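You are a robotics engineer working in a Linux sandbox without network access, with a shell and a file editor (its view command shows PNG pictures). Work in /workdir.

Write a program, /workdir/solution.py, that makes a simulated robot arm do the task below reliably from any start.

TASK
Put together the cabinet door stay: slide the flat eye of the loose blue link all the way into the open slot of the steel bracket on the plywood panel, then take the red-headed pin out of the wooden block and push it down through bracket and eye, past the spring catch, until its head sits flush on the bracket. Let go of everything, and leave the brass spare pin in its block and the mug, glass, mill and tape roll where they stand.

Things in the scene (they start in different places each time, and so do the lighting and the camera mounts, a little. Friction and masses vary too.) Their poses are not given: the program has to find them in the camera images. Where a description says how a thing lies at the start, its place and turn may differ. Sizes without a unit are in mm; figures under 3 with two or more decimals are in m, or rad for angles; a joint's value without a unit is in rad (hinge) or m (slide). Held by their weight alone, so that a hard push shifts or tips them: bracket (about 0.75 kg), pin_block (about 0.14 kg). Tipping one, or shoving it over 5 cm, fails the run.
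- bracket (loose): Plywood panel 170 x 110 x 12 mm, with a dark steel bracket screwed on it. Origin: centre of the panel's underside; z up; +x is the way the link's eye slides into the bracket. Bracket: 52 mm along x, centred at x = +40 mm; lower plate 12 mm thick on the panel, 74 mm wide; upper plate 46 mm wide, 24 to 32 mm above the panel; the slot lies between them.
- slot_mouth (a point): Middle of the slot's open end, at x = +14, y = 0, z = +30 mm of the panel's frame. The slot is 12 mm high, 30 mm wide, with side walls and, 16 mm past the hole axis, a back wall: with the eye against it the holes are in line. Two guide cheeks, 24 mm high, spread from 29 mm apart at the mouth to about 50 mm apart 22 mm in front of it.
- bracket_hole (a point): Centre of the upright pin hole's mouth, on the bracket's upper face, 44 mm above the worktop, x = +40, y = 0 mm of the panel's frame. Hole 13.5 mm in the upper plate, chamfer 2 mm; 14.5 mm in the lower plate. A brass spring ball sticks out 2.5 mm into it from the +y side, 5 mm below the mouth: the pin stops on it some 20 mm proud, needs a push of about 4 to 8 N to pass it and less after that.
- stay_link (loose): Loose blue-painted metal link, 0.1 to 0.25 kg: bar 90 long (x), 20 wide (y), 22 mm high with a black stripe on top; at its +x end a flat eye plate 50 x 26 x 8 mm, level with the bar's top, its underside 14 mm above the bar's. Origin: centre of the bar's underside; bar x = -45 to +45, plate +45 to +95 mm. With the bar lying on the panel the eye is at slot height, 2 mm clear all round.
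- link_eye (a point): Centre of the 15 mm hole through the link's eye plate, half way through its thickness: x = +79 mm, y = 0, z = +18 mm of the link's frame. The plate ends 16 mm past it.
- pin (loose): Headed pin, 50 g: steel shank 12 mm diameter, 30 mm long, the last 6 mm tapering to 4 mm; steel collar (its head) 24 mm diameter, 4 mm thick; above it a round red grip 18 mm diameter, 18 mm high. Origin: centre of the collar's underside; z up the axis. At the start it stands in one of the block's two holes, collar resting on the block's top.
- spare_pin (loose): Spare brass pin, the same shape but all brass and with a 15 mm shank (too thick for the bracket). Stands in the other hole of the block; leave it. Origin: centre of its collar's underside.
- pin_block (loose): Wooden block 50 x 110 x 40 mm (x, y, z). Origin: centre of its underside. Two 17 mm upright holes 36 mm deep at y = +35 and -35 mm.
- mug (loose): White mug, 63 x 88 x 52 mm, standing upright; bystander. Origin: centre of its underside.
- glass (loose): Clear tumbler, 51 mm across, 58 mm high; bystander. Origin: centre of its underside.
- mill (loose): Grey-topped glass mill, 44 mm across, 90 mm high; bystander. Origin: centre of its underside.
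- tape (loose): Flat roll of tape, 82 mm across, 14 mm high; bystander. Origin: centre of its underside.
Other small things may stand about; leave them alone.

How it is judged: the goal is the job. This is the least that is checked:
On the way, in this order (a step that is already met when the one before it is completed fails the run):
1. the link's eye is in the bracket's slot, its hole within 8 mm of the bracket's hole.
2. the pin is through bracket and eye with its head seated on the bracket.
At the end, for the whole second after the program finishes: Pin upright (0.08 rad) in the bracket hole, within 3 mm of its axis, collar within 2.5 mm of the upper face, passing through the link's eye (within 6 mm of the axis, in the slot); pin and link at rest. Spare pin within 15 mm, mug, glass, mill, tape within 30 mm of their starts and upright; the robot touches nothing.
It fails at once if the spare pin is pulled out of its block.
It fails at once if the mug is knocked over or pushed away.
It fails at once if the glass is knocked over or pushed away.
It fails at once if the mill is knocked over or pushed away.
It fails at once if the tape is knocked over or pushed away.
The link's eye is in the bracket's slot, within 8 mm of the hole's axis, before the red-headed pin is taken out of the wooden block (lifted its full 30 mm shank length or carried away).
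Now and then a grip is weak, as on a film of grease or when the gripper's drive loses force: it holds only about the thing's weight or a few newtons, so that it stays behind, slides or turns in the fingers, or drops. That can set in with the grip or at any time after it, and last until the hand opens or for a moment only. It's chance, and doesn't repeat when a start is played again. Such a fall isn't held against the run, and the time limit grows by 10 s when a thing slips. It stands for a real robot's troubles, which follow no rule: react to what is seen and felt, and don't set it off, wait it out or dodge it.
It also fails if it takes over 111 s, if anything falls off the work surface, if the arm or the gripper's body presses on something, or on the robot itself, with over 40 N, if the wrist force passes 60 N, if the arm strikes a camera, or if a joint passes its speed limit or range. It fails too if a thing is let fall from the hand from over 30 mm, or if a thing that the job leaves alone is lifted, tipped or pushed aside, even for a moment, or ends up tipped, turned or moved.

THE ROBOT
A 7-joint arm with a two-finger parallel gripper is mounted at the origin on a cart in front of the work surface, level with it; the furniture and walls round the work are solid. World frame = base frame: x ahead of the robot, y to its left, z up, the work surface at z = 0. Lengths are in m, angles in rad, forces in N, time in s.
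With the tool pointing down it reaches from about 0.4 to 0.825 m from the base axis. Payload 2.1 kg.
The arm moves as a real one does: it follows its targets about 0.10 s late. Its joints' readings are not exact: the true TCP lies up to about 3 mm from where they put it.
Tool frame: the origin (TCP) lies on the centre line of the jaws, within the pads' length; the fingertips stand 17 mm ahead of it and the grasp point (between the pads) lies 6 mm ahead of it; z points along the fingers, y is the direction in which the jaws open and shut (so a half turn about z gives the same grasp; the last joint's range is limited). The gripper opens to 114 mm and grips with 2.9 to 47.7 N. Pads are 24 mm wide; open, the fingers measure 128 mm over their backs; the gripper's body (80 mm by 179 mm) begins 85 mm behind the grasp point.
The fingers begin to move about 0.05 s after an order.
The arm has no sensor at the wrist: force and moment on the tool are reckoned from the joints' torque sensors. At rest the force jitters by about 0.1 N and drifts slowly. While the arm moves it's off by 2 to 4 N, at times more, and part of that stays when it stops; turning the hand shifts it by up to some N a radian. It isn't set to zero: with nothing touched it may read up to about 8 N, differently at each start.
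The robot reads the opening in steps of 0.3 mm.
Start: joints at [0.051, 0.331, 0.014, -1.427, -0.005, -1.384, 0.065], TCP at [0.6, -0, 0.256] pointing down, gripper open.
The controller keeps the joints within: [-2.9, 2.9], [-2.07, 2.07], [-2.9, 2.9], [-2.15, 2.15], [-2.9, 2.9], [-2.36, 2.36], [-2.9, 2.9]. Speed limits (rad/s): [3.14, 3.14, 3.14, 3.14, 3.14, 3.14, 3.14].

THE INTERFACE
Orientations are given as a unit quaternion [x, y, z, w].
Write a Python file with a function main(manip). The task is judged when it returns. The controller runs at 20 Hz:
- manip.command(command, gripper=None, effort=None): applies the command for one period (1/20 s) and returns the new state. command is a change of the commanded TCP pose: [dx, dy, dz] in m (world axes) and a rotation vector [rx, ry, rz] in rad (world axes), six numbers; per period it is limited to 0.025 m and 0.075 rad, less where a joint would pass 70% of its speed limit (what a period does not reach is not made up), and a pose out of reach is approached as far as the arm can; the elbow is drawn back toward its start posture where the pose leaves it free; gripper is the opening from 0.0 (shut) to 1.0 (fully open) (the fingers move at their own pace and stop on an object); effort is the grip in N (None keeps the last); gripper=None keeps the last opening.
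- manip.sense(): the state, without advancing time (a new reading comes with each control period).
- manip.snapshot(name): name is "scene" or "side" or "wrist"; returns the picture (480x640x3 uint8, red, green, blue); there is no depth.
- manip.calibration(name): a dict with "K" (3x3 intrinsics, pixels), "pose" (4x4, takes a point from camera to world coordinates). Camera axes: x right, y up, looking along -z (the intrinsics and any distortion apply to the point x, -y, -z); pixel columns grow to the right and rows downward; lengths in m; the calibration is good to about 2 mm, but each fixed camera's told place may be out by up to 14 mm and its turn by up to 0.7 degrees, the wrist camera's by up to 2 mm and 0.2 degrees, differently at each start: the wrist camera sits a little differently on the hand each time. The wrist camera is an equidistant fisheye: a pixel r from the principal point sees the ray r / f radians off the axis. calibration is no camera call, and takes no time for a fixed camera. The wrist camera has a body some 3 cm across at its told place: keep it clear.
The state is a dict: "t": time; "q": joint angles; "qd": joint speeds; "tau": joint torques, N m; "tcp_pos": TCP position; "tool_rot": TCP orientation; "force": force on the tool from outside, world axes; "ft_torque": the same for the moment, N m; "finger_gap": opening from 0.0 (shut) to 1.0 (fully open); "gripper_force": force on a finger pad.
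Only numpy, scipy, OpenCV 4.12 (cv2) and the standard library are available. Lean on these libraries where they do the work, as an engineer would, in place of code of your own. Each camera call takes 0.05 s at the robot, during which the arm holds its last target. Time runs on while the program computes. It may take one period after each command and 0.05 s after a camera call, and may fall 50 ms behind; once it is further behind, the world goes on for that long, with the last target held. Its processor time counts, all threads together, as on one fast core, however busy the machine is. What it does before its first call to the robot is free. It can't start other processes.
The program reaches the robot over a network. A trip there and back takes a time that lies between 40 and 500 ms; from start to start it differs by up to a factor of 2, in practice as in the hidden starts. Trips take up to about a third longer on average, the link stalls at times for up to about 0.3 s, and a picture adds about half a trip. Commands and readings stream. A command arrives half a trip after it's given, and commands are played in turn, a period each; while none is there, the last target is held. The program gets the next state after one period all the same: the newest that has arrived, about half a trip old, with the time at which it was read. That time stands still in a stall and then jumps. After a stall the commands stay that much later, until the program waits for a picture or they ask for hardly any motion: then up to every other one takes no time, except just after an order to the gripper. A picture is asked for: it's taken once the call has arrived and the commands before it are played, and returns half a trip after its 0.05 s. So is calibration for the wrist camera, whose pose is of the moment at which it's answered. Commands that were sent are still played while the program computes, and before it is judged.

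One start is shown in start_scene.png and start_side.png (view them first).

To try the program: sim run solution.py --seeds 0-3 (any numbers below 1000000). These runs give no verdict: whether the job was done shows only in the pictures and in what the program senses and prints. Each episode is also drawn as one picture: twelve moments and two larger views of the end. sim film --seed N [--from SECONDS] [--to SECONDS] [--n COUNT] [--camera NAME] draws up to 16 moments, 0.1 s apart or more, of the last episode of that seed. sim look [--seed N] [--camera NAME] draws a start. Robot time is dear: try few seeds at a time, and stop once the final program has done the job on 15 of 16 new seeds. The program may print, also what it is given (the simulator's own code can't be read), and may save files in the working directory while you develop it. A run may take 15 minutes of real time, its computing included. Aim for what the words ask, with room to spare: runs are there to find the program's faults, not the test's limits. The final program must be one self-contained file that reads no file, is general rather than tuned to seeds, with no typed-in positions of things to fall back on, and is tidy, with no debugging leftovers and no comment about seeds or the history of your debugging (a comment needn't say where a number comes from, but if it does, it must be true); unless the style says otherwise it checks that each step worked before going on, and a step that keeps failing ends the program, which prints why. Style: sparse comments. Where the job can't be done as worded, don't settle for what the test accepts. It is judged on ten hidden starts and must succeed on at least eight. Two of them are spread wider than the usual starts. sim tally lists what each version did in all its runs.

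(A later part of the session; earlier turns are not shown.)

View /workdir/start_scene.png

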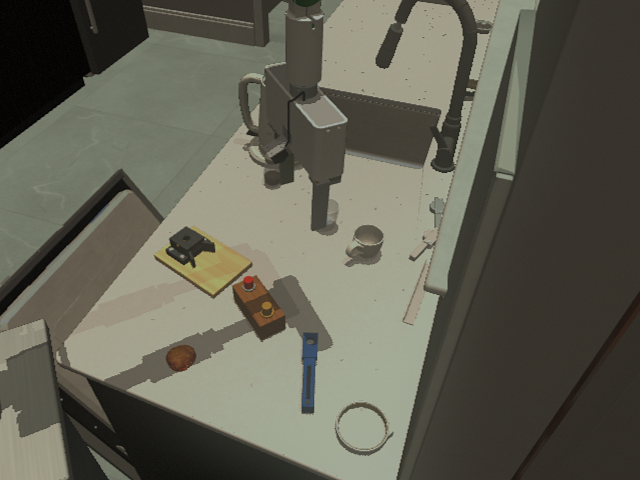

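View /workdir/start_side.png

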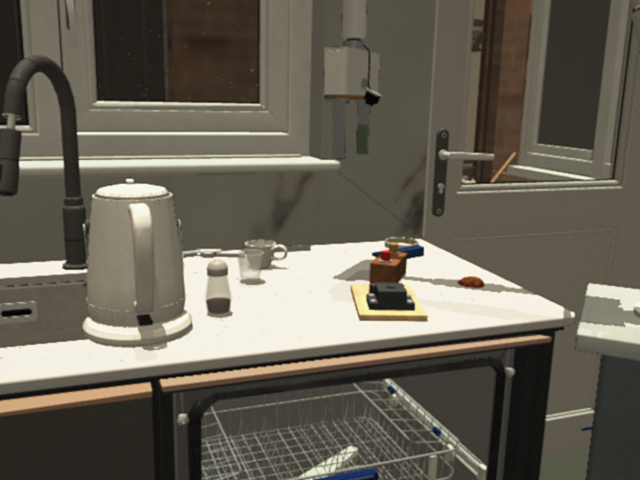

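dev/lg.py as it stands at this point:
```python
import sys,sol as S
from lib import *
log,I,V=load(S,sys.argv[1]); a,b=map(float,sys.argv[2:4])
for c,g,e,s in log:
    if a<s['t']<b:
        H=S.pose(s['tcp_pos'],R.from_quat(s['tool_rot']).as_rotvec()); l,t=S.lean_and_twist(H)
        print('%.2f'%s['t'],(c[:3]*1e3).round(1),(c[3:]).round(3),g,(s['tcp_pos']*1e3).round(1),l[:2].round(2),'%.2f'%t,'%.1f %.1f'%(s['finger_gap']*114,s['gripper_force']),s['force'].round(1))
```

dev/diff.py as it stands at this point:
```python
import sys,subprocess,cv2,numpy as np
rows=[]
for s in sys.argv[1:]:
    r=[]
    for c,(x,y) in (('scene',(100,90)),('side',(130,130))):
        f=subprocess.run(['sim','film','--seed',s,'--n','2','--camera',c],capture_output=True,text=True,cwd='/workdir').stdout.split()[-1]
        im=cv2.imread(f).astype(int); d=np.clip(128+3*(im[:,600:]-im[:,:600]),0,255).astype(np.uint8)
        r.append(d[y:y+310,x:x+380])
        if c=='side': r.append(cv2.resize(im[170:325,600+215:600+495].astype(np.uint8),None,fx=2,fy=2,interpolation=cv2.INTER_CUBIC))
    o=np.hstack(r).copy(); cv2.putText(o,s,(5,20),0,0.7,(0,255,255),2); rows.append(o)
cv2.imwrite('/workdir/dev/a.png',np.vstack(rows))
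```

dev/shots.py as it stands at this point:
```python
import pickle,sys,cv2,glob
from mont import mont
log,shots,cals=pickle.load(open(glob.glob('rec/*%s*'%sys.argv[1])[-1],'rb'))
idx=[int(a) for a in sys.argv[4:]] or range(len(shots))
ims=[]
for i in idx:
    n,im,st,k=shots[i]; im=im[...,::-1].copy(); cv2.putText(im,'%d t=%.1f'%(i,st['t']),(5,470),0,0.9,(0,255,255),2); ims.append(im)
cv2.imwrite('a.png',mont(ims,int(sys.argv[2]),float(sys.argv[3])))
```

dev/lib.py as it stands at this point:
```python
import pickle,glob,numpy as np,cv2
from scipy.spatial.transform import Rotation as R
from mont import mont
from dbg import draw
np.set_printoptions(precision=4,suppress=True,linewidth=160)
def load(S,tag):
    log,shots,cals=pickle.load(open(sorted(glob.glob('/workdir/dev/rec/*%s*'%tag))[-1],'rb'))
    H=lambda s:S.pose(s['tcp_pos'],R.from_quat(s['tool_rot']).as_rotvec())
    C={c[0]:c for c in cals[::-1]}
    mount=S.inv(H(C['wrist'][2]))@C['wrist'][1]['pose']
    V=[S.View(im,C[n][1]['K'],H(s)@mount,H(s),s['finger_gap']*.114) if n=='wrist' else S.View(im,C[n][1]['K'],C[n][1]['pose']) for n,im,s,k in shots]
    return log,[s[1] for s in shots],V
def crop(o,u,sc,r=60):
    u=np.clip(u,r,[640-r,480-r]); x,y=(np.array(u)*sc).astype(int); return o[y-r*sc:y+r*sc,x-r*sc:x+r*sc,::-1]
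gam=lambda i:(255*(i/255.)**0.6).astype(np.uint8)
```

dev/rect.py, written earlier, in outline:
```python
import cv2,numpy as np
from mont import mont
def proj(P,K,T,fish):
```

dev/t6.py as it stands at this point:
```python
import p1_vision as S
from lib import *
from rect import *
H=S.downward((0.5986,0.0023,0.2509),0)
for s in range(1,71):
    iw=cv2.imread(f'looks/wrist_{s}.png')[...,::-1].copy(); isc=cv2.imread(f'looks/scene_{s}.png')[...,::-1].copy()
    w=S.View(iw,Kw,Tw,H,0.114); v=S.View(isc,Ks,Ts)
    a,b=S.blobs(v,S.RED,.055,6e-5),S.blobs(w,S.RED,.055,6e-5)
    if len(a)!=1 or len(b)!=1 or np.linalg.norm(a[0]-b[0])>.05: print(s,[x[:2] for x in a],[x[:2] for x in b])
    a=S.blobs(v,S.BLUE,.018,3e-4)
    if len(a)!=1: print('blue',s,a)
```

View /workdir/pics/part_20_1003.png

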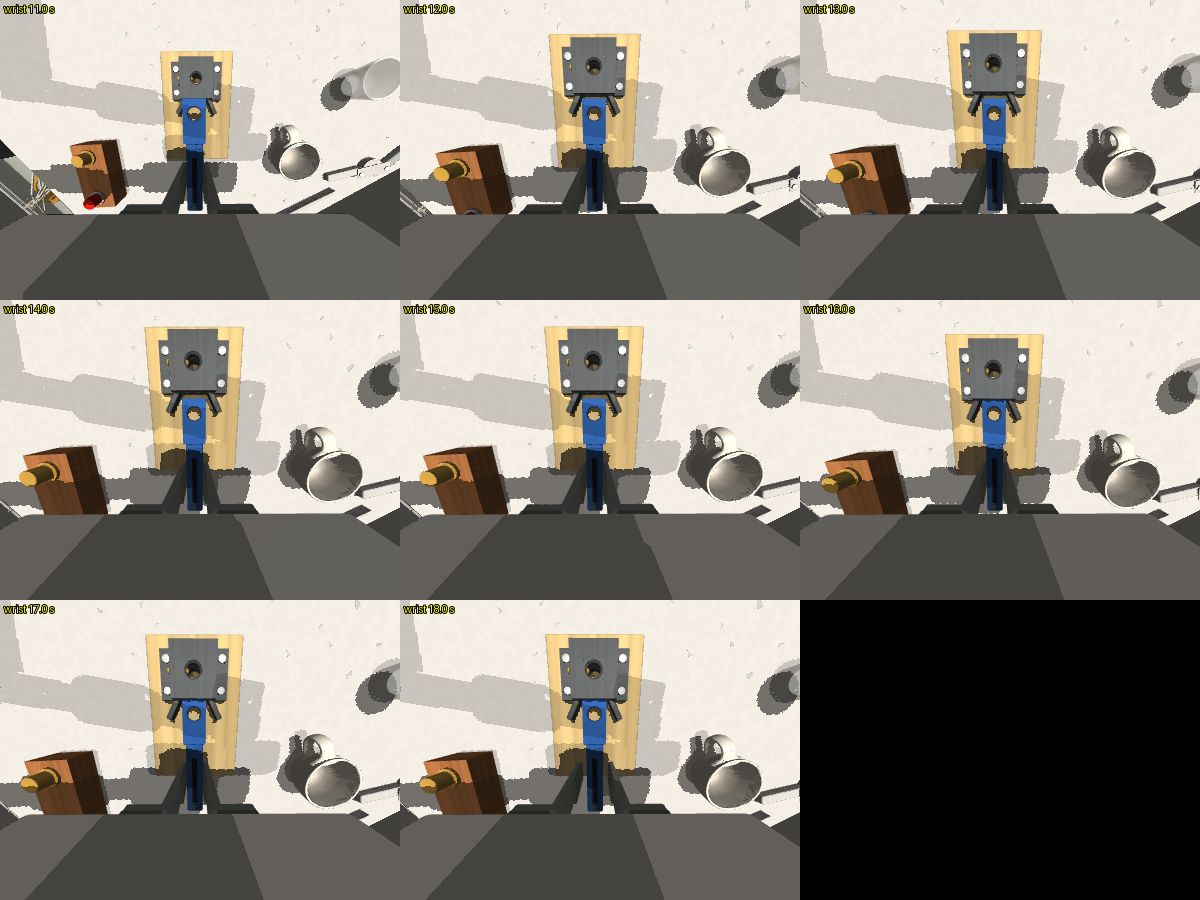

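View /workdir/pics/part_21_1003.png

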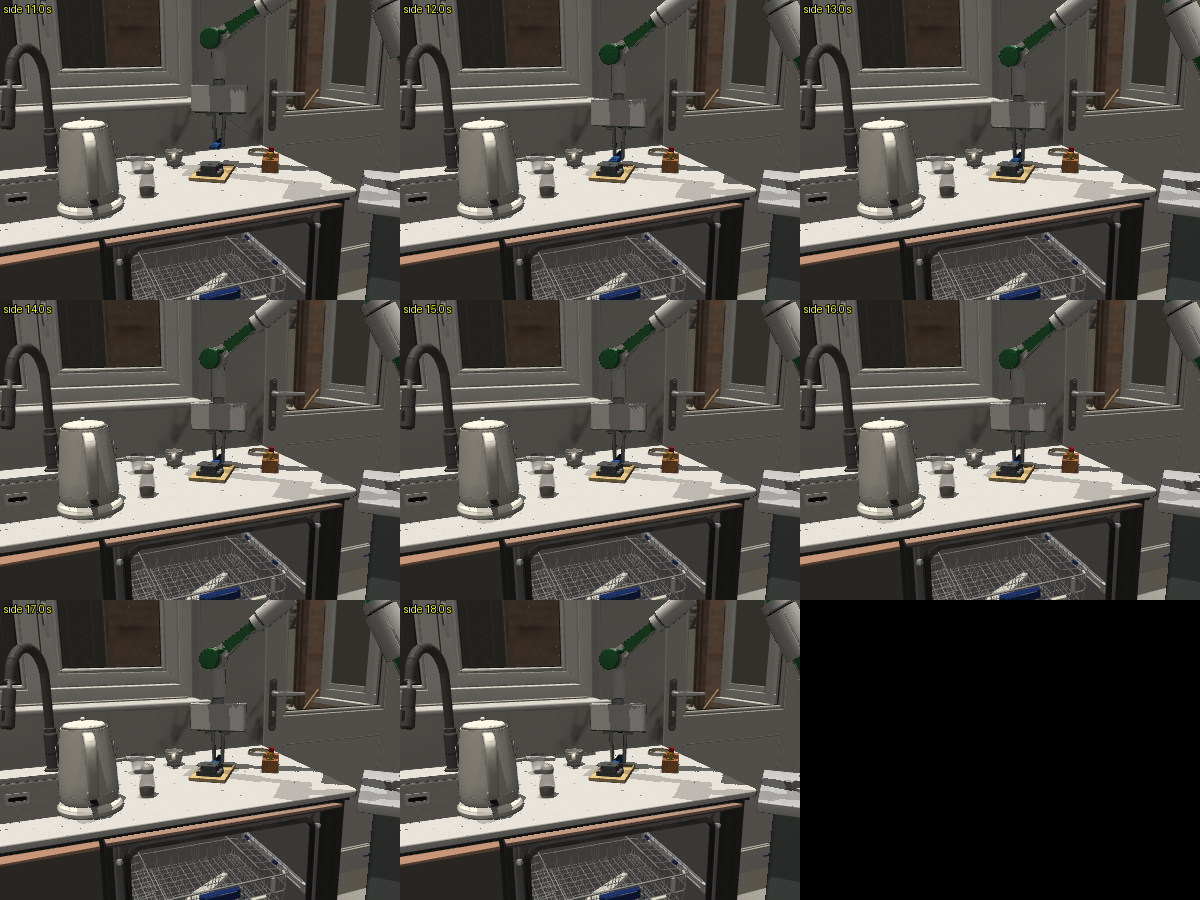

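```bash
cd /workdir; sim run dev/run.py --seeds 1003 | tee /tmp/o.txt | head -24; cd dev; python3 lg.py $(grep -o 'rec [0-9_]*' /tmp/o.txt | cut -c5-) 11.5 17.5 | awk 'NR%2==0' | cut -c1-140
```

```text
seed 1003: ran (46.35 s, 0.92 s of it while the program computed)
  peaks (forces smoothed over 0.04 s; joint_speed as a share of its limit): {'wrist_N': 20.22, 'joint_speed': 0.38}
  printed:
         4.7 #2 link [ 607.6 -156.1   -0.4] [0.    0.    2.074] 1.00 356
         4.7 #2 eye miss [-201.67   38.55  -26.38]
         8.6 #3 held firm [-0.1 -0.3  0. ] [ 0.    -0.     0.001] 0.99 259
        10.8 #4 held firm [-0.1 -0.2  0. ] [-0.    -0.     0.001] 0.98 258
        10.9 #4 panel [581.4  77.8  -0.7] [0.    0.    1.742] 1.00 279
        14.3 #4 touch [0.19 2.44]
        16.5 #5 panel [581.5  78.2  -0.8] [0.    0.    1.741] 0.99 157
        16.5 #5 entered [-80.   -0.1  12.5] [-0.     0.011  0.003] 0.97 221
    16.8 s, putting the link in the slot: the eye did not enter the slot
        19.8 #6 panel [581.5  77.9  -0.8] [0.    0.    1.741] 0.99 275
        19.8 #6 link in slot [595.2  -1.   11.2] [0.    0.    1.745] 0.99 318
        19.8 #6 eye miss [-41.04   0.18 -14.  ]
        23.7 #7 panel [581.6  78.3  -0.6] [0.    0.    1.742] 0.99 196
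        23.7 #7 entered [-70.8   0.4  12.2] [ 0.001 -0.001  0.001] 0.99 204
        25.7 #7 slid [40.1  -0.03 30.44 -0.62  0.91  1.5 ]
        28.8 #8 panel [581.8  78.1  -0.6] [0.    0.    1.741] 0.98 239
        28.8 #8 link in slot [588.2  39.9  11.4] [0.    0.    1.743] 1.00 234
        28.8 #8 eye miss [  0.28   0.34 -14.  ]
        31.5 #9 block [433.4 -56.9  -0.6] [-0.    -0.    -2.919] 1.00 107
        31.5 #9 pin in block [-0.  35.8 40. ] [0.    0.    2.919] 0.98 66
        33.4 #10 pin gripped [ 0.   0.2 23.5] [-3.142 -0.    -0.   ] 1.00 29
11.57 [ 0.   0.  -2.8] [ 0. -0.  0.] None [595.1  -0.1  71.5] [ 0. -0.] 1.74 19.8 35.0 [-0.7  2.3  2.3]
11.67 [ 0.   0.  -2.7] [ 0. -0.  0.] None [595.   -0.1  65.6] [ 0. -0.] 1.74 19.8 35.0 [-1.1  3.5  3.4]
11.76 [ 0.   0.  -2.8] [ 0. -0.  0.] None [594.9  -0.2  60.3] [ 0. -0.] 1.74 19.8 35.0 [-0.6  3.7  3.4]
11.86 [0. 0. 0.] [0. 0. 0.] None [594.9  -0.2  54.7] [ 0. -0.] 1.74 19.8 35.0 [-0.2  3.2  2.4]
11.96 [0. 0. 0.] [0. 0. 0.] None [594.8  -0.5  49.1] [ 0. -0.] 1.74 19.8 35.0 [1.  3.4 2.9]
12.06 [0. 0. 0.] [0. 0. 0.] None [594.5  -0.6  44.8] [0. 0.] 1.74 19.8 35.0 [-0.2  3.   1.9]
12.16 [0. 0. 0.] [0. 0. 0.] None [594.7  -0.8  44.2] [0. 0.] 1.74 19.8 35.0 [0.1 2.1 1.9]
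12.26 [ 0.   0.  -0.4] [-0.  0.  0.] None [594.7  -1.   44.2] [0. 0.] 1.74 19.8 35.0 [-0.3  2.1  1.8]
12.36 [ 0.   0.  -0.4] [ 0. -0.  0.] None [594.7  -1.   44.2] [0. 0.] 1.74 19.8 35.0 [0.1 2.4 1.4]
12.46 [ 0.   0.  -0.4] [ 0. -0.  0.] None [594.7  -1.1  44.3] [0. 0.] 1.74 19.8 35.0 [-0.   2.2  1.7]
12.57 [ 0.   0.  -0.4] [ 0. -0.  0.] None [595.   -1.1  43.9] [ 0. -0.] 1.74 19.8 35.0 [-0.9  2.   1.4]
12.67 [ 0.   0.  -0.4] [ 0. -0.  0.] None [595.   -1.1  43. ] [ 0. -0.] 1.74 19.8 35.0 [-1.5  1.7  1.6]
12.77 [ 0.   0.  -0.4] [ 0. -0.  0.] None [594.9  -1.2  42.1] [ 0. -0.] 1.74 19.8 35.0 [-1.9  1.7  1.6]
12.86 [ 0.   0.  -0.4] [ 0. -0.  0.] None [594.8  -1.2  41.3] [ 0. -0.] 1.74 19.8 35.0 [-2.   1.9  2.5]
12.96 [ 0.   0.  -0.4] [ 0. -0.  0.] None [594.8  -1.2  40.5] [ 0. -0.] 1.74 19.8 35.0 [-1.2  2.8  3.4]
13.06 [ 0.   0.  -0.4] [ 0. -0.  0.] None [594.8  -1.3  39.7] [ 0. -0.] 1.74 19.8 35.0 [-0.6  2.5  2.9]
13.17 [ 0.   0.  -0.4] [ 0. -0.  0.] None [594.8  -1.3  38.8] [0. 0.] 1.74 19.8 35.0 [-1.   2.7  2.8]
13.27 [ 0.   0.  -0.4] [ 0. -0.  0.] None [594.8  -1.3  38.1] [0. 0.] 1.74 19.8 35.0 [-1.9  3.1  3.1]
13.37 [ 0.   0.  -0.4] [ 0. -0.  0.] None [594.8  -1.4  37.3] [0. 0.] 1.74 19.8 35.0 [-1.2  3.6  3.3]
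13.47 [ 0.   0.  -0.4] [ 0. -0.  0.] None [594.8  -1.4  36.5] [0. 0.] 1.74 19.8 35.0 [-0.9  3.4  3.1]
13.56 [ 0.   0.  -0.4] [ 0. -0.  0.] None [594.8  -1.4  35.7] [0. 0.] 1.74 19.8 35.0 [-0.7  2.9  2.3]
13.66 [ 0.   0.  -0.4] [ 0. -0.  0.] None [594.8  -1.4  34.9] [0. 0.] 1.74 19.8 35.0 [-1.   3.4  2.4]
13.76 [ 0.   0.  -0.4] [ 0. -0.  0.] None [594.8  -1.4  34.2] [0. 0.] 1.74 19.8 35.0 [-0.6  2.7  2.1]
13.86 [ 0.   0.  -0.4] [ 0. -0.  0.] None [594.8  -1.2  33.4] [0. 0.] 1.74 19.8 35.0 [-1.1  2.8  1.6]
13.96 [ 0.   0.  -0.4] [ 0. -0.  0.] None [594.8  -1.2  33.1] [0. 0.] 1.74 19.8 35.0 [-1.5  3.   5. ]
14.06 [0. 0. 0.] [ 0. -0.  0.] None [594.8  -1.2  33.1] [-0.  0.] 1.74 19.8 35.0 [-1.6  3.1  7.8]
14.17 [0. 0. 0.] [ 0. -0.  0.] None [594.8  -1.2  33. ] [-0.  0.] 1.74 19.8 35.0 [-1.8  3.2 11. ]
14.27 [0. 0. 0.] [ 0. -0.  0.] None [594.8  -1.2  33. ] [-0.  0.] 1.74 19.8 35.0 [-2.4  3.2 12.6]
14.37 [0.  0.  0.9] [-0.  0.  0.] None [594.8  -1.2  33. ] [-0.  0.] 1.74 19.8 35.0 [-2.7  3.2 12.7]
14.47 [0.  0.  0.9] [ 0. -0.  0.] None [594.8  -1.2  33. ] [-0.  0.] 1.74 19.8 35.0 [-2.8  3.1 12.4]
14.56 [0. 0. 0.] [-0.  0.  0.] None [594.8  -1.2  33. ] [-0.  0.] 1.74 19.8 35.0 [-2.9  3.1 12.5]
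14.66 [-0.2  0.9  0. ] [-0.  0. -0.] None [594.8  -1.2  33. ] [-0.  0.] 1.74 19.8 35.0 [-1.8  3.  11.8]
14.76 [-0.2  0.9  0. ] [ 0. -0. -0.] None [594.8  -1.2  33. ] [-0.  0.] 1.74 19.8 35.0 [-1.7  2.9 11.7]
14.87 [-0.2  0.9  0. ] [ 0. -0. -0.] None [594.8  -1.2  33. ] [-0.  0.] 1.74 19.8 35.0 [-1.7  2.8 11.7]
14.96 [-0.2  0.9  0. ] [ 0. -0. -0.] None [594.8  -1.2  33. ] [-0.  0.] 1.74 19.8 35.0 [-1.8  2.1 10.2]
15.06 [-0.2  0.9  0. ] [ 0. -0.  0.] None [594.8  -1.1  33.1] [-0.01  0.  ] 1.74 19.8 35.0 [-1.4  2.4  9.2]
15.16 [-0.2  0.9  0. ] [ 0. -0.  0.] None [594.9  -0.8  33.3] [-0.01  0.  ] 1.75 19.8 35.0 [-1.1  1.2  7.2]
15.27 [-0.2  0.9  0. ] [ 0. -0.  0.] None [594.9  -0.8  33.3] [-0.01 -0.  ] 1.75 19.8 35.0 [-1.4  1.   7. ]
15.37 [-0.2  0.9  0. ] [ 0. -0.  0.] None [594.8  -0.7  33.4] [-0.01 -0.  ] 1.74 19.8 35.0 [-0.2  0.8  6.4]
15.46 [-0.2  0.9  0. ] [ 0. -0.  0.] None [594.5   0.9  33.4] [-0.01 -0.  ] 1.74 19.8 35.0 [-0.3  1.1  7.3]
15.56 [0. 0. 0.] [-0.  0. -0.] None [594.2   2.7  33.4] [-0.01 -0.  ] 1.74 19.8 35.0 [0.5 1.4 7.2]
15.66 [0. 0. 0.] [-0.  0. -0.] None [593.9   4.5  33.4] [-0.01 -0.  ] 1.73 19.8 35.0 [-0.1  0.9  7.1]
15.77 [0. 0. 0.] [-0.  0. -0.] None [593.7   6.1  33.4] [-0.01 -0.  ] 1.73 19.8 35.0 [-0.5  1.9  8. ]
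15.87 [0. 0. 0.] [-0.  0. -0.] None [593.7   6.4  33.4] [-0.01 -0.  ] 1.73 19.8 35.0 [0.  1.1 7.8]
15.97 [0. 0. 0.] [-0.  0. -0.] None [593.7   6.4  33.4] [-0.01 -0.  ] 1.73 19.8 35.0 [0.1 0.9 7.7]
16.07 [0. 0. 0.] [-0.  0. -0.] None [593.7   6.4  33.4] [-0.01 -0.  ] 1.73 19.8 35.0 [0.  0.7 7.6]
16.57 [ 0.2 -1.3  0. ] [-0.  0. -0.] None [593.7   6.4  33.4] [-0.01 -0.  ] 1.73 19.8 35.0 [0.3 0.6 7.2]
16.67 [ 0.2 -1.3  0. ] [ 0.  0. -0.] None [593.7   6.4  33.4] [-0.01 -0.  ] 1.73 19.8 35.0 [0.3 0.6 7.3]
16.77 [ 0.2 -1.3  0. ] [0. 0. 0.] None [593.7   6.4  33.4] [-0.01 -0.  ] 1.73 19.8 35.0 [0.4 0.8 7.2]
16.88 [ 0.   0.  -0.7] [-0.  0. -0.] None [593.7   6.3  33.3] [-0.01 -0.  ] 1.73 19.8 35.0 [-0.1  0.3  8.3]
16.97 [ 0.   0.  -0.7] [-0.  0. -0.] None [593.7   6.3  33.2] [-0.01 -0.  ] 1.73 19.8 35.0 [0.1 0.5 9.6]
17.07 [ 0.   0.  -0.7] [-0.  0. -0.] None [593.7   6.2  33. ] [-0. -0.] 1.73 19.8 35.0 [-0.3  0.8 10.6]
17.17 [ 0.   0.  -0.7] [-0.  0. -0.] None [593.7   6.1  33. ] [-0. -0.] 1.73 19.8 35.0 [-0.5  0.8 10.8]
17.27 [ 0.   0.  -0.7] [-0.  0. -0.] None [593.7   6.1  33. ] [-0. -0.] 1.73 19.8 35.0 [-0.6  1.  13.3]
17.38 [ 0.1 -0.2  1.4] [-0.    -0.     0.001] None [593.7   6.1  32.9] [-0. -0.] 1.73 19.8 35.0 [-0.9  1.2 18.4]
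17.47 [ 0.1 -0.2  1.4] [-0.    -0.     0.001] None [593.7   6.1  32.9] [-0. -0.] 1.73 19.8 35.0 [-2.5  1.7 23.1]
```

```bash
cd /workdir; sim run solution.py --seeds 1004-1007; sim tally | tail -2; python3 dev/diff.py 1004 1005 1006 1007
```

View /workdir/dev/a.png

```text
seed 1004: ran (51.87 s, 0.96 s of it while the program computed)
  peaks (forces smoothed over 0.04 s; joint_speed as a share of its limit): {'wrist_N': 14.45, 'joint_speed': 0.37}
  printed:
    The link is in the slot and the pin is seated.
seed 1005: ran (44.73 s, 0.84 s of it while the program computed)
  peaks (forces smoothed over 0.04 s; joint_speed as a share of its limit): {'wrist_N': 16.64, 'joint_speed': 0.39}
  printed:
    The link is in the slot and the pin is seated.
seed 1006: ran (45.45 s, 0.73 s of it while the program computed)
  peaks (forces smoothed over 0.04 s; joint_speed as a share of its limit): {'wrist_N': 16.83, 'joint_speed': 0.27}
  printed:
    The link is in the slot and the pin is seated.
seed 1007: ran (51.77 s, 0.83 s of it while the program computed)
  peaks (forces smoothed over 0.04 s; joint_speed as a share of its limit): {'wrist_N': 14.19, 'joint_speed': 0.37}
  printed:
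    8.9 s, putting the link in the slot: it slipped out of the fingers
    The link is in the slot and the pin is seated.
seed 1004 drawn, picture: /workdir/pics/film_40_1004.png
seed 1005 drawn, picture: /workdir/pics/film_40_1005.png
seed 1006 drawn, picture: /workdir/pics/film_40_1006.png
seed 1007 drawn, picture: /workdir/pics/film_40_1007.png
4 run
version 12, dev/run.py: 2 runs, on seeds 73,1003; peak wrist force 20 N, highest fall 0 mm, largest shift of a thing to be left alone 1 mm
version 13, solution.py as it stands: 8 runs, on seeds 1000-1007; peak wrist force 20 N, highest fall 0 mm, largest shift of a thing to be left alone 2 mm
```

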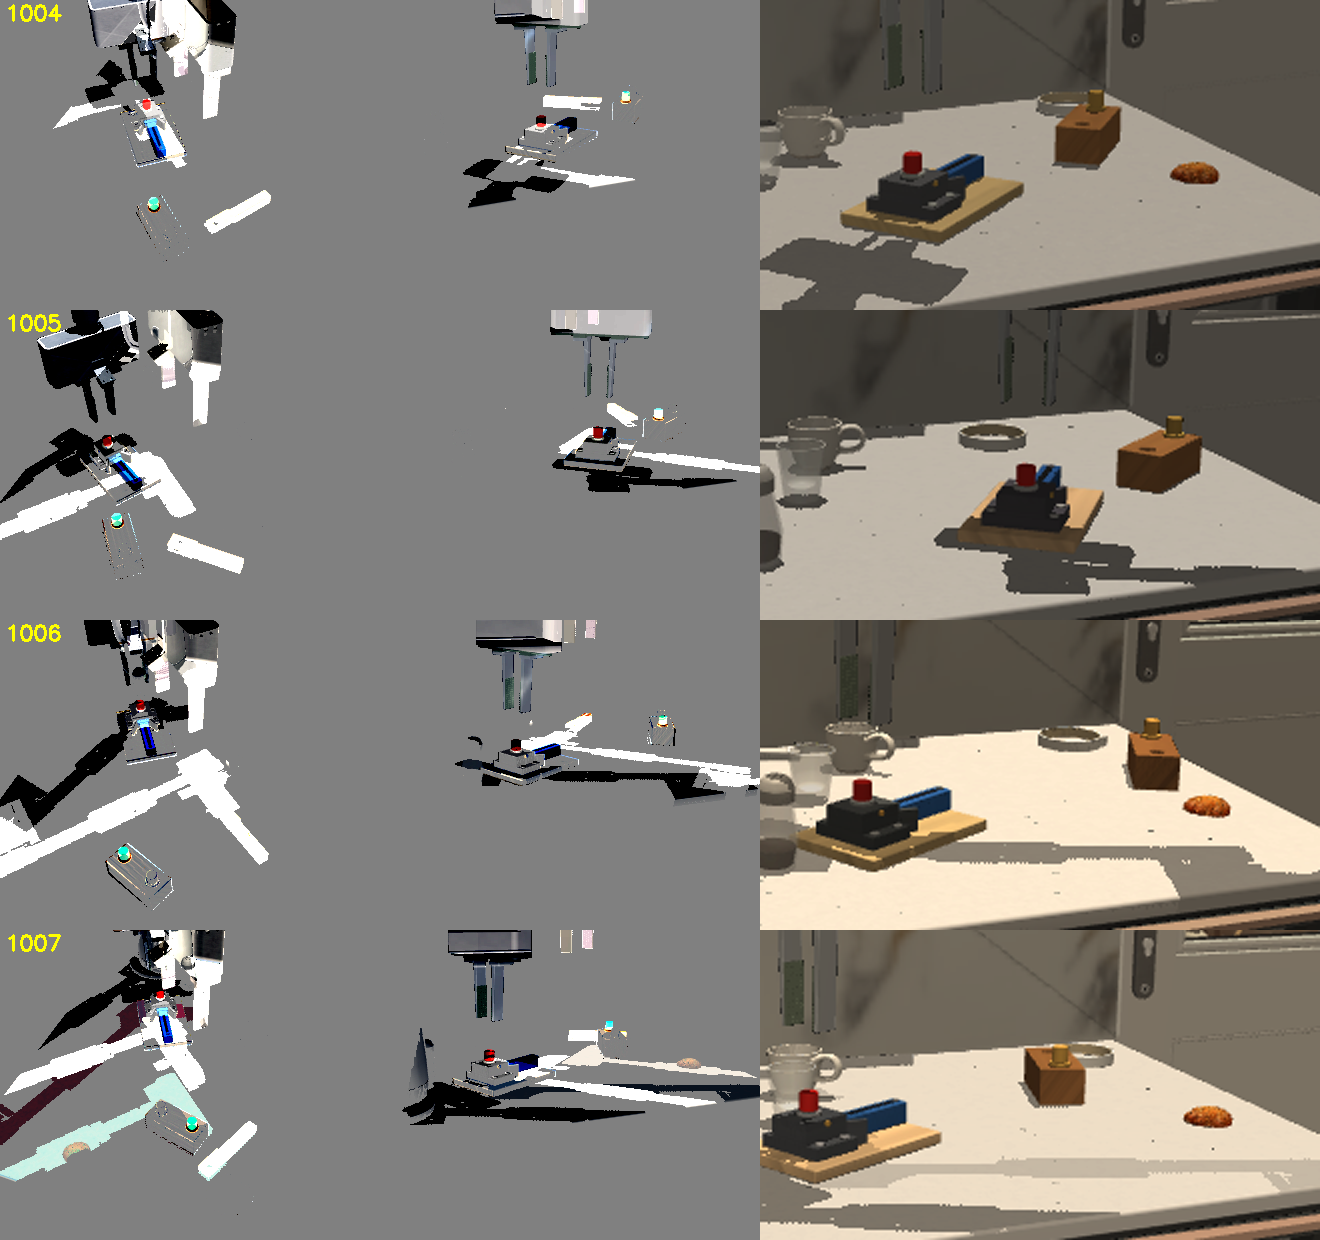

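```bash
cd /workdir; sim run solution.py --seeds 1008-1011; sim tally | tail -1; python3 dev/diff.py 1008 1009 1010 1011
```

View /workdir/dev/a.png

```text
seed 1008: ran (42.88 s, 0.87 s of it while the program computed)
  peaks (forces smoothed over 0.04 s; joint_speed as a share of its limit): {'wrist_N': 18.98, 'joint_speed': 0.32}
  printed:
    The link is in the slot and the pin is seated.
seed 1009: ran (43.9 s, 0.76 s of it while the program computed)
  peaks (forces smoothed over 0.04 s; joint_speed as a share of its limit): {'wrist_N': 17.1, 'joint_speed': 0.38}
  printed:
    The link is in the slot and the pin is seated.
seed 1010: ran (44.28 s, 0.76 s of it while the program computed)
  peaks (forces smoothed over 0.04 s; joint_speed as a share of its limit): {'wrist_N': 13.5, 'joint_speed': 0.37}
  printed:
    The link is in the slot and the pin is seated.
seed 1011: ran (44.23 s, 2.44 s of it while the program computed)
  peaks (forces smoothed over 0.04 s; joint_speed as a share of its limit): {'wrist_N': 16.5, 'joint_speed': 0.37}
  printed:
    22.6 s, putting the pin in: the pin is not in its block
    24.0 s, putting the pin in: the pin is not in its block
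    24.9 s, putting the pin in: the pin is not in its block
    25.7 s, putting the pin in: the pin is not in its block
    26.6 s, putting the pin in: the pin is not in its block
    The link is in the slot and the pin is seated.
seed 1008 drawn, picture: /workdir/pics/film_44_1008.png
seed 1009 drawn, picture: /workdir/pics/film_44_1009.png
seed 1010 drawn, picture: /workdir/pics/film_44_1010.png
seed 1011 drawn, picture: /workdir/pics/film_44_1011.png
4 run
version 13, solution.py as it stands: 12 runs, on seeds 1000-1011; peak wrist force 20 N, highest fall 0 mm, largest shift of a thing to be left alone 2 mm
```

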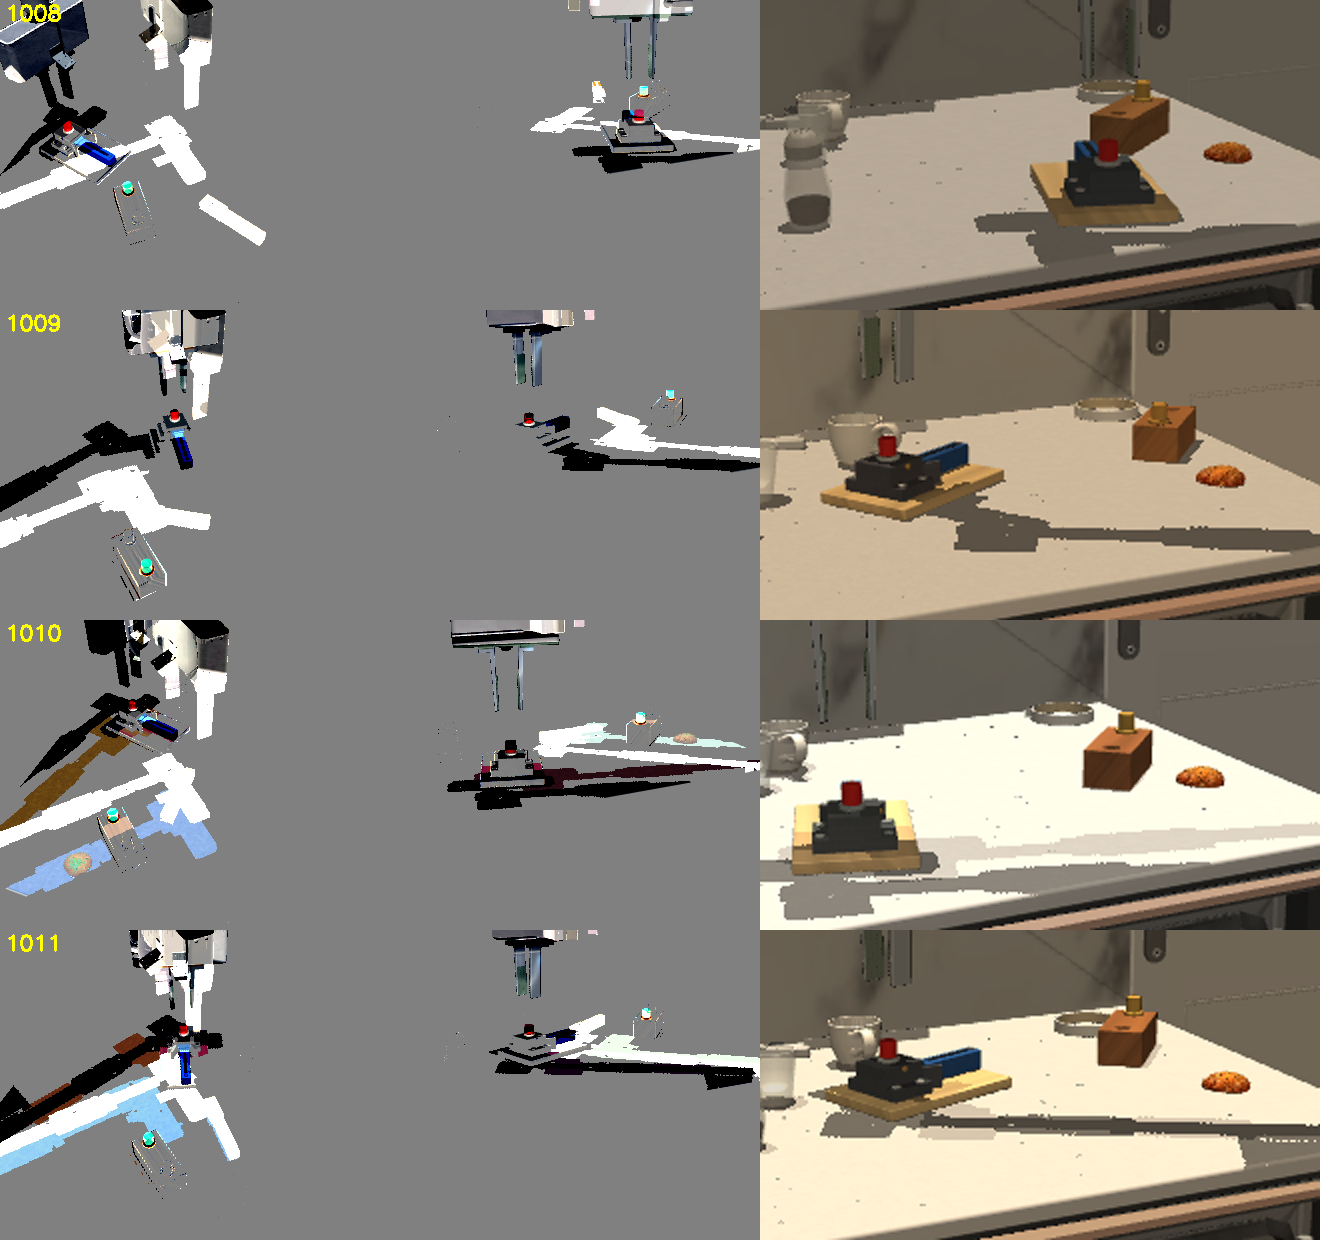

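```bash
cd /workdir; sim run dev/run.py --seeds 1011 | tee /tmp/o.txt | sed -n 12,60p; cd dev; python3 shots.py $(grep -o 'rec [0-9_]*' /tmp/o.txt | cut -c5-) 2 1.0 7 8 11 12
```

View /workdir/dev/a.png

```text
        18.3 #5 slid [40.11 -0.63 30.68 -4.32  1.37 -4.08]
        21.4 #6 panel [650.9  99.2  -0.4] [0.    0.    1.161] 0.99 239
        21.4 #6 link in slot [636.3  63.3  11.6] [0.    0.    1.163] 1.00 234
        21.4 #6 eye miss [  0.29  -0.74 -14.  ]
        23.8 #7 block [ 487.2 -138.2   -2.3] [0.    0.    0.081] 0.77 112
        23.8 #7 pin in block [-0.3 40.7 40. ] [ 0.     0.    -0.081] 1.00 66
        25.7 #8 pin gripped [-0.7 -0.4 23.5] [-3.142 -0.    -0.   ] 0.96 28
        26.7 #9 pin slide [0.  0.  0.1] [0. 0. 0.] 1.00 27
        26.7 #9 pin held [-0.  0.  0.] [0. 0. 0.] 1.00 27
        30.0 #10 pin slide [0. 0. 0.] [-0. -0. -0.] 1.00 27
        30.0 #10 pin held [ 0.  -0.1 -0. ] [-0. -0. -0.] 1.00 26
        30.1 #10 panel [650.8  98.8  -0.7] [0.    0.    1.161] 1.00 204
        34.3 #10 press [-1.53 14.58 -0.57 -0.36 14.58]
        37.2 #11 panel [651.1  98.9  -0.3] [0.    0.    1.162] 0.99 197
        37.2 #11 pin in bracket [39.8 -0.6 45.9] [ 0.  0. -0.] 0.98 66
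    The link is in the slot and the pin is seated.
    END t=37.6 rec 115528_1375
seed 1011 drawn, picture: /workdir/pics/film_45_1011.png
1 run
Traceback (most recent call last):
  File "/workdir/dev/shots.py", line 7, in <module>
    n,im,st,k=shots[i]; im=im[...,::-1].copy(); cv2.putText(im,'%d t=%.1f'%(i,st['t']),(5,470),0,0.9,(0,255,255),2); ims.append(im)
              ~~~~~^^^
IndexError: list index out of range
```

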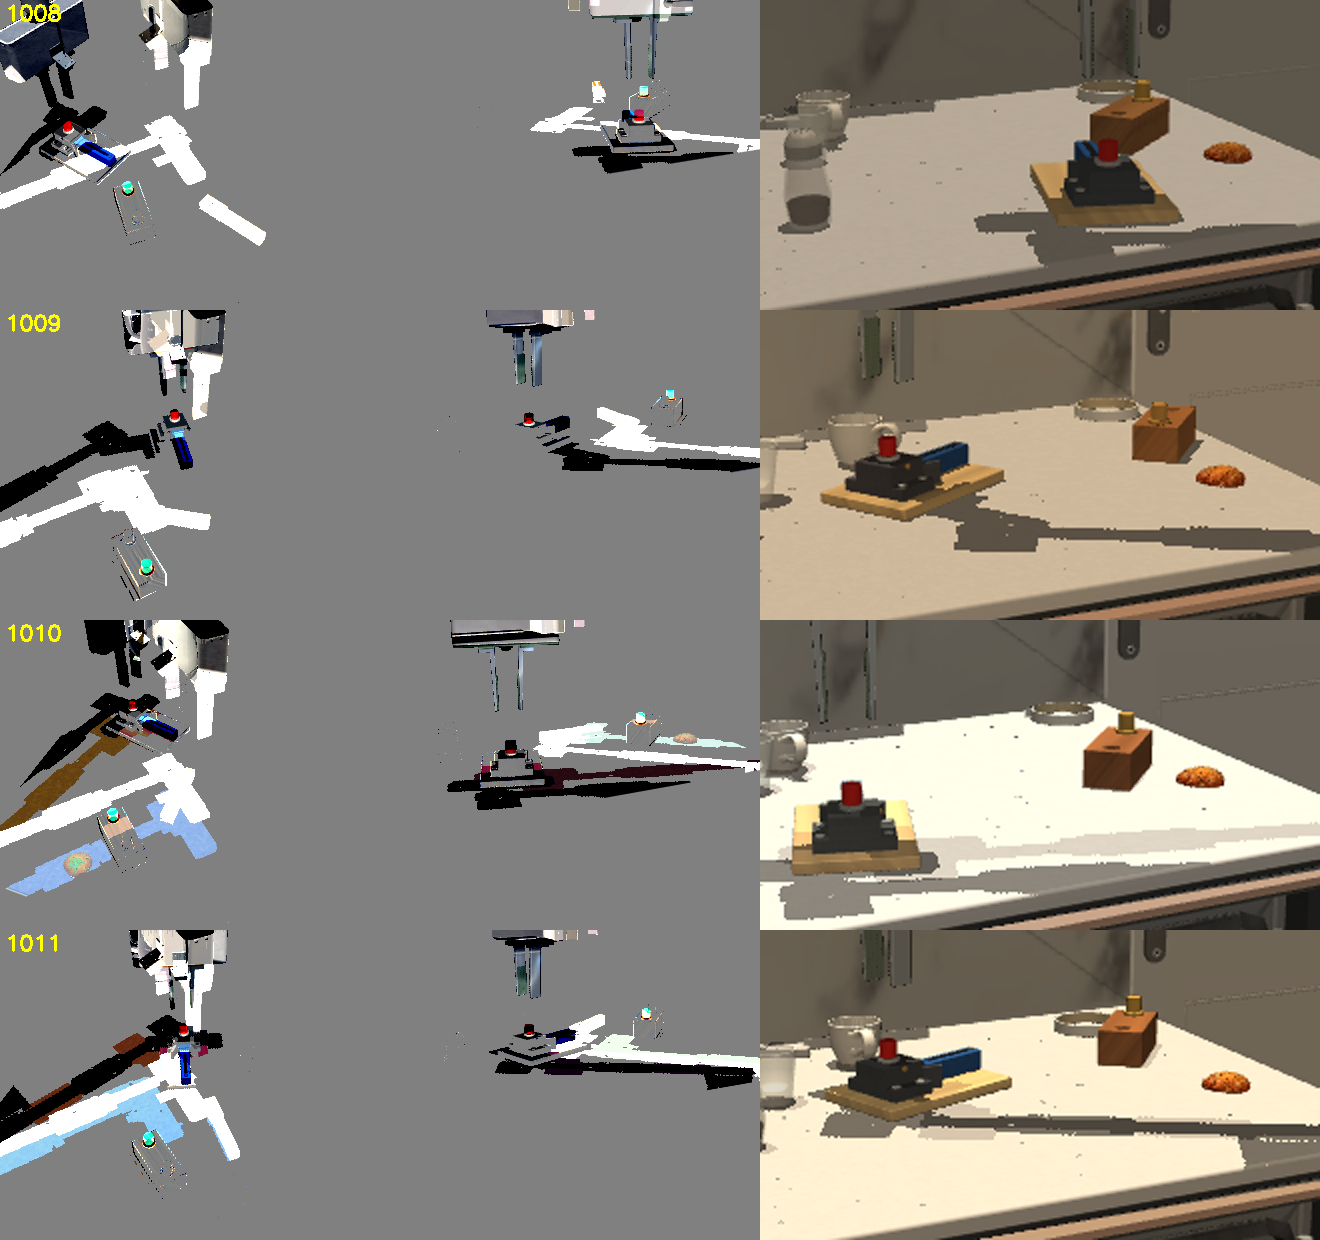

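```bash
cd /workdir/dev; cat > t21.py <<'E'
import sol as S
from lib import *
log,I,V=load(S,'115528'); v=V[7]; P=S.level((.651,.099,0),1.161)
pin=S.blobs(v,S.RED,0.055,6e-5)[0]
r,sc=S.search_block(v,pin,P); print(r[:3,3],S.yaw_of(r),sc)
f=S.fit(v,S.BLOCK,r,S.FREE_UPRIGHT,[(S.PANEL,P)]); print(f.pose[:3,3],f.support)
a=draw(S,v,I[7],[(S.BLOCK,r,[])],1); b=draw(S,v,I[7],[(S.BLOCK,f.pose,[])],1)
w=cv2.cvtColor(np.clip(v.channel[S.WOOD]*400,0,255).astype(np.uint8),cv2.COLOR_GRAY2BGR)
cv2.imwrite('a.png',mont([a[...,::-1],b[...,::-1],w],2,1))
E
python3 t21.py
```

View /workdir/dev/a.png

```text
[ 0.49   -0.1297  0.    ] 0.13962634015954636 0.41923842
[ 0.4872 -0.1382 -0.0023] 0.7678571428571429
```

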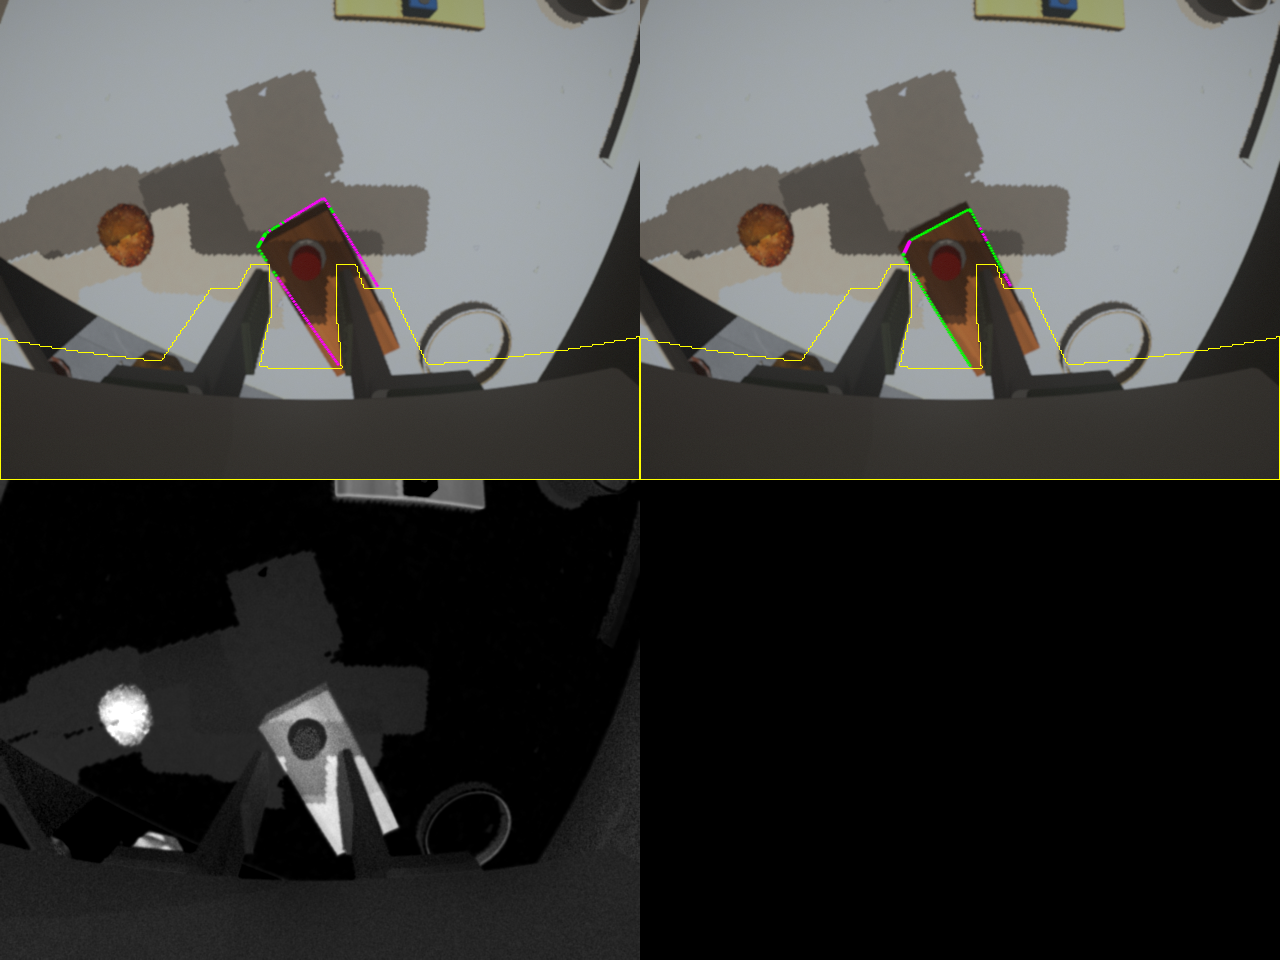

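```bash
cd /workdir/dev; cat > t22.py <<'E'
import sol as S,glob,time
from lib import *
from rect import *
def multi(v,pin,P):
    r=S.search_block(v,pin,P)[0]
    a=S.fit(v,S.BLOCK,r,S.FREE_UPRIGHT,[(S.PANEL,P)]); b=a
    if a.support<0.95:
        for x,y in ((0,5),(0,-5),(4,0),(-4,0)):
            b=max(b,S.fit(v,S.BLOCK,S.level(a.pose[:3,3]*(1,1,0),S.yaw_of(a.pose))@S.shift(x*1e-3,y*1e-3),S.FREE_UPRIGHT,[(S.PANEL,P)],(4,3,3)),key=lambda f:f.support)
    return a,b
def rep(v,pin,f):
    p=S.fit(v,S.PIN,S.level((*pin[:2],f.pose[2,3]+.04),0),(0,1),[(S.BLOCK[:1],f.pose)])
    return '%.2f/%d z%.1f pin %.2f miss %.1f'%(f.support,f.count,f.pose[2,3]*1e3,p.support,S.norm(S.apply(f.pose,S.BLOCK_HOLES)-p.pose[:3,3],axis=1).min()*1e3)
for f in sorted(glob.glob('rec/*'))[2:]:
    tag=f[4:-4]; log,I,V=load(S,tag)
    P=S.search_panel(V[1])[0]; n=S.fit(V[0],S.PANEL,S.search_panel(V[0])[0],S.FREE_FLAT)
    if n.support>.75: P=n.pose
    for i,v in enumerate(V):
        if v.hand is None: continue
        for pin in S.blobs(v,S.RED,0.055,6e-5)[:1]:
            if (i==2 and v.hand[2,3]>.18) or S.norm((pin-v.hand[:3,3])[:2])<0.03 and 0.10<v.hand[2,3]<0.125 and S.norm(S.apply(S.inv(P),pin)[:2]-S.HOLE[:2])>0.05:
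                a,b=multi(v,pin,P)
                if a.support<0.95: print(tag,i,rep(v,pin,a),'|',rep(v,pin,b))
H=S.downward((0.5986,0.0023,0.2509),0); n=0
for s in range(1,71):
    iw=cv2.imread(f'looks/wrist_{s}.png')[...,::-1].copy(); v=S.View(iw,Kw,Tw,H,0.114)
    for pin in S.blobs(v,S.RED,0.055,6e-5)[:1]:
        n+=1; a,b=multi(v,pin,S.search_panel(v)[0])
        if a.support<0.9: print(s,rep(v,pin,a),'|',rep(v,pin,b))
print(n)
E
python3 t22.py
```

```text
093538_5766 12 0.46/65 z2.4 pin 0.22 miss 111.8 | 0.47/64 z-0.4 pin 0.37 miss 105.5
093538_5766 13 0.00/40 z0.0 pin 0.37 miss 100.7 | 0.29/82 z-0.6 pin 0.38 miss 100.1
093538_5766 14 0.00/41 z0.0 pin 0.36 miss 100.7 | 0.37/79 z-0.5 pin 0.36 miss 104.1
093538_5766 15 0.00/41 z0.0 pin 0.34 miss 100.7 | 0.37/79 z-0.5 pin 0.38 miss 104.1
093538_5766 16 0.00/41 z0.0 pin 0.38 miss 100.7 | 0.37/79 z-0.5 pin 0.38 miss 104.3
093541_7207 12 0.52/82 z3.8 pin 0.21 miss 93.3 | 0.59/78 z5.0 pin 0.20 miss 93.0
093541_7207 13 0.28/57 z0.1 pin 0.36 miss 89.5 | 0.33/52 z0.0 pin 0.36 miss 93.1
093541_7207 14 0.28/57 z0.2 pin 0.36 miss 89.6 | 0.33/52 z0.0 pin 0.35 miss 93.3
093541_7207 15 0.28/58 z0.2 pin 0.35 miss 89.9 | 0.33/52 z0.0 pin 0.35 miss 93.5
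093541_7207 16 0.00/63 z0.0 pin 0.35 miss 71.6 | 0.00/63 z0.0 pin 0.35 miss 71.6
093545_1775 12 0.93/70 z7.2 pin 0.36 miss 75.1 | 0.97/70 z8.2 pin 0.36 miss 74.9
093545_1775 13 0.86/80 z-3.5 pin 0.29 miss 75.6 | 0.89/79 z-1.1 pin 0.38 miss 70.9
093545_1775 14 0.94/79 z6.5 pin 0.33 miss 69.1 | 0.94/79 z6.5 pin 0.33 miss 69.1
093545_1775 15 0.91/79 z-0.1 pin 0.39 miss 70.6 | 0.91/79 z-0.1 pin 0.39 miss 70.6
093545_1775 16 0.76/79 z0.7 pin 0.38 miss 70.5 | 0.91/79 z3.8 pin 0.36 miss 69.7
095535_5766 11 0.00/54 z0.0 pin 0.22 miss 71.1 | 0.00/54 z0.0 pin 0.22 miss 71.1
095544_1775 12 0.77/74 z-107.6 pin 0.00 miss 170.1 | 0.77/74 z-107.6 pin 0.00 miss 170.1
095613_7207 13 0.00/3 z0.0 pin 0.26 miss 69.9 | 0.00/3 z0.0 pin 0.26 miss 69.9
112521_4678 13 0.00/52 z0.0 pin 0.37 miss 85.0 | 0.00/52 z0.0 pin 0.37 miss 85.0
112521_4678 14 0.00/53 z0.0 pin 0.30 miss 73.3 | 0.00/53 z0.0 pin 0.30 miss 73.3
113712_3592 2 0.88/167 z-6.9 pin 1.00 miss 0.5 | 0.88/167 z-6.9 pin 1.00 miss 0.5
115528_1375 7 0.77/112 z-2.3 pin 1.00 miss 5.8 | 0.77/112 z-2.3 pin 1.00 miss 5.8
1 0.73/124 z-48.6 pin 0.14 miss 32.1 | 0.73/124 z-48.6 pin 0.14 miss 32.1
4 0.43/115 z-17.7 pin 1.00 miss 6.5 | 0.83/89 z30.1 pin 0.29 miss 12.6
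9 0.53/66 z-4.2 pin 1.00 miss 11.1 | 0.53/66 z-4.2 pin 1.00 miss 11.1
14 0.42/116 z0.1 pin 0.88 miss 1.1 | 0.44/117 z-0.7 pin 0.88 miss 1.2
15 0.85/166 z-31.8 pin 0.67 miss 2.8 | 0.85/166 z-31.8 pin 0.67 miss 2.8
16 0.73/146 z-1.2 pin 1.00 miss 1.0 | 0.75/146 z-1.3 pin 1.00 miss 1.1
38 0.46/123 z-19.4 pin 0.85 miss 0.8 | 0.63/123 z25.5 pin 0.88 miss 20.8
46 0.75/124 z-16.6 pin 0.95 miss 1.7 | 0.76/124 z-16.6 pin 0.95 miss 1.7
49 0.46/140 z-37.2 pin 0.09 miss 42.6 | 0.53/141 z30.0 pin 0.28 miss 11.9
62 0.43/134 z-31.8 pin 0.63 miss 36.1 | 0.43/134 z-31.8 pin 0.63 miss 36.1
66 0.22/95 z12.6 pin 0.45 miss 34.7 | 0.22/95 z12.6 pin 0.45 miss 34.7
69 0.69/159 z-1.1 pin 1.00 miss 1.2 | 0.69/159 z-1.1 pin 1.00 miss 1.2
70 0.73/59 z-35.9 pin 0.90 miss 11.1 | 0.73/59 z-35.9 pin 0.90 miss 11.1
62
```

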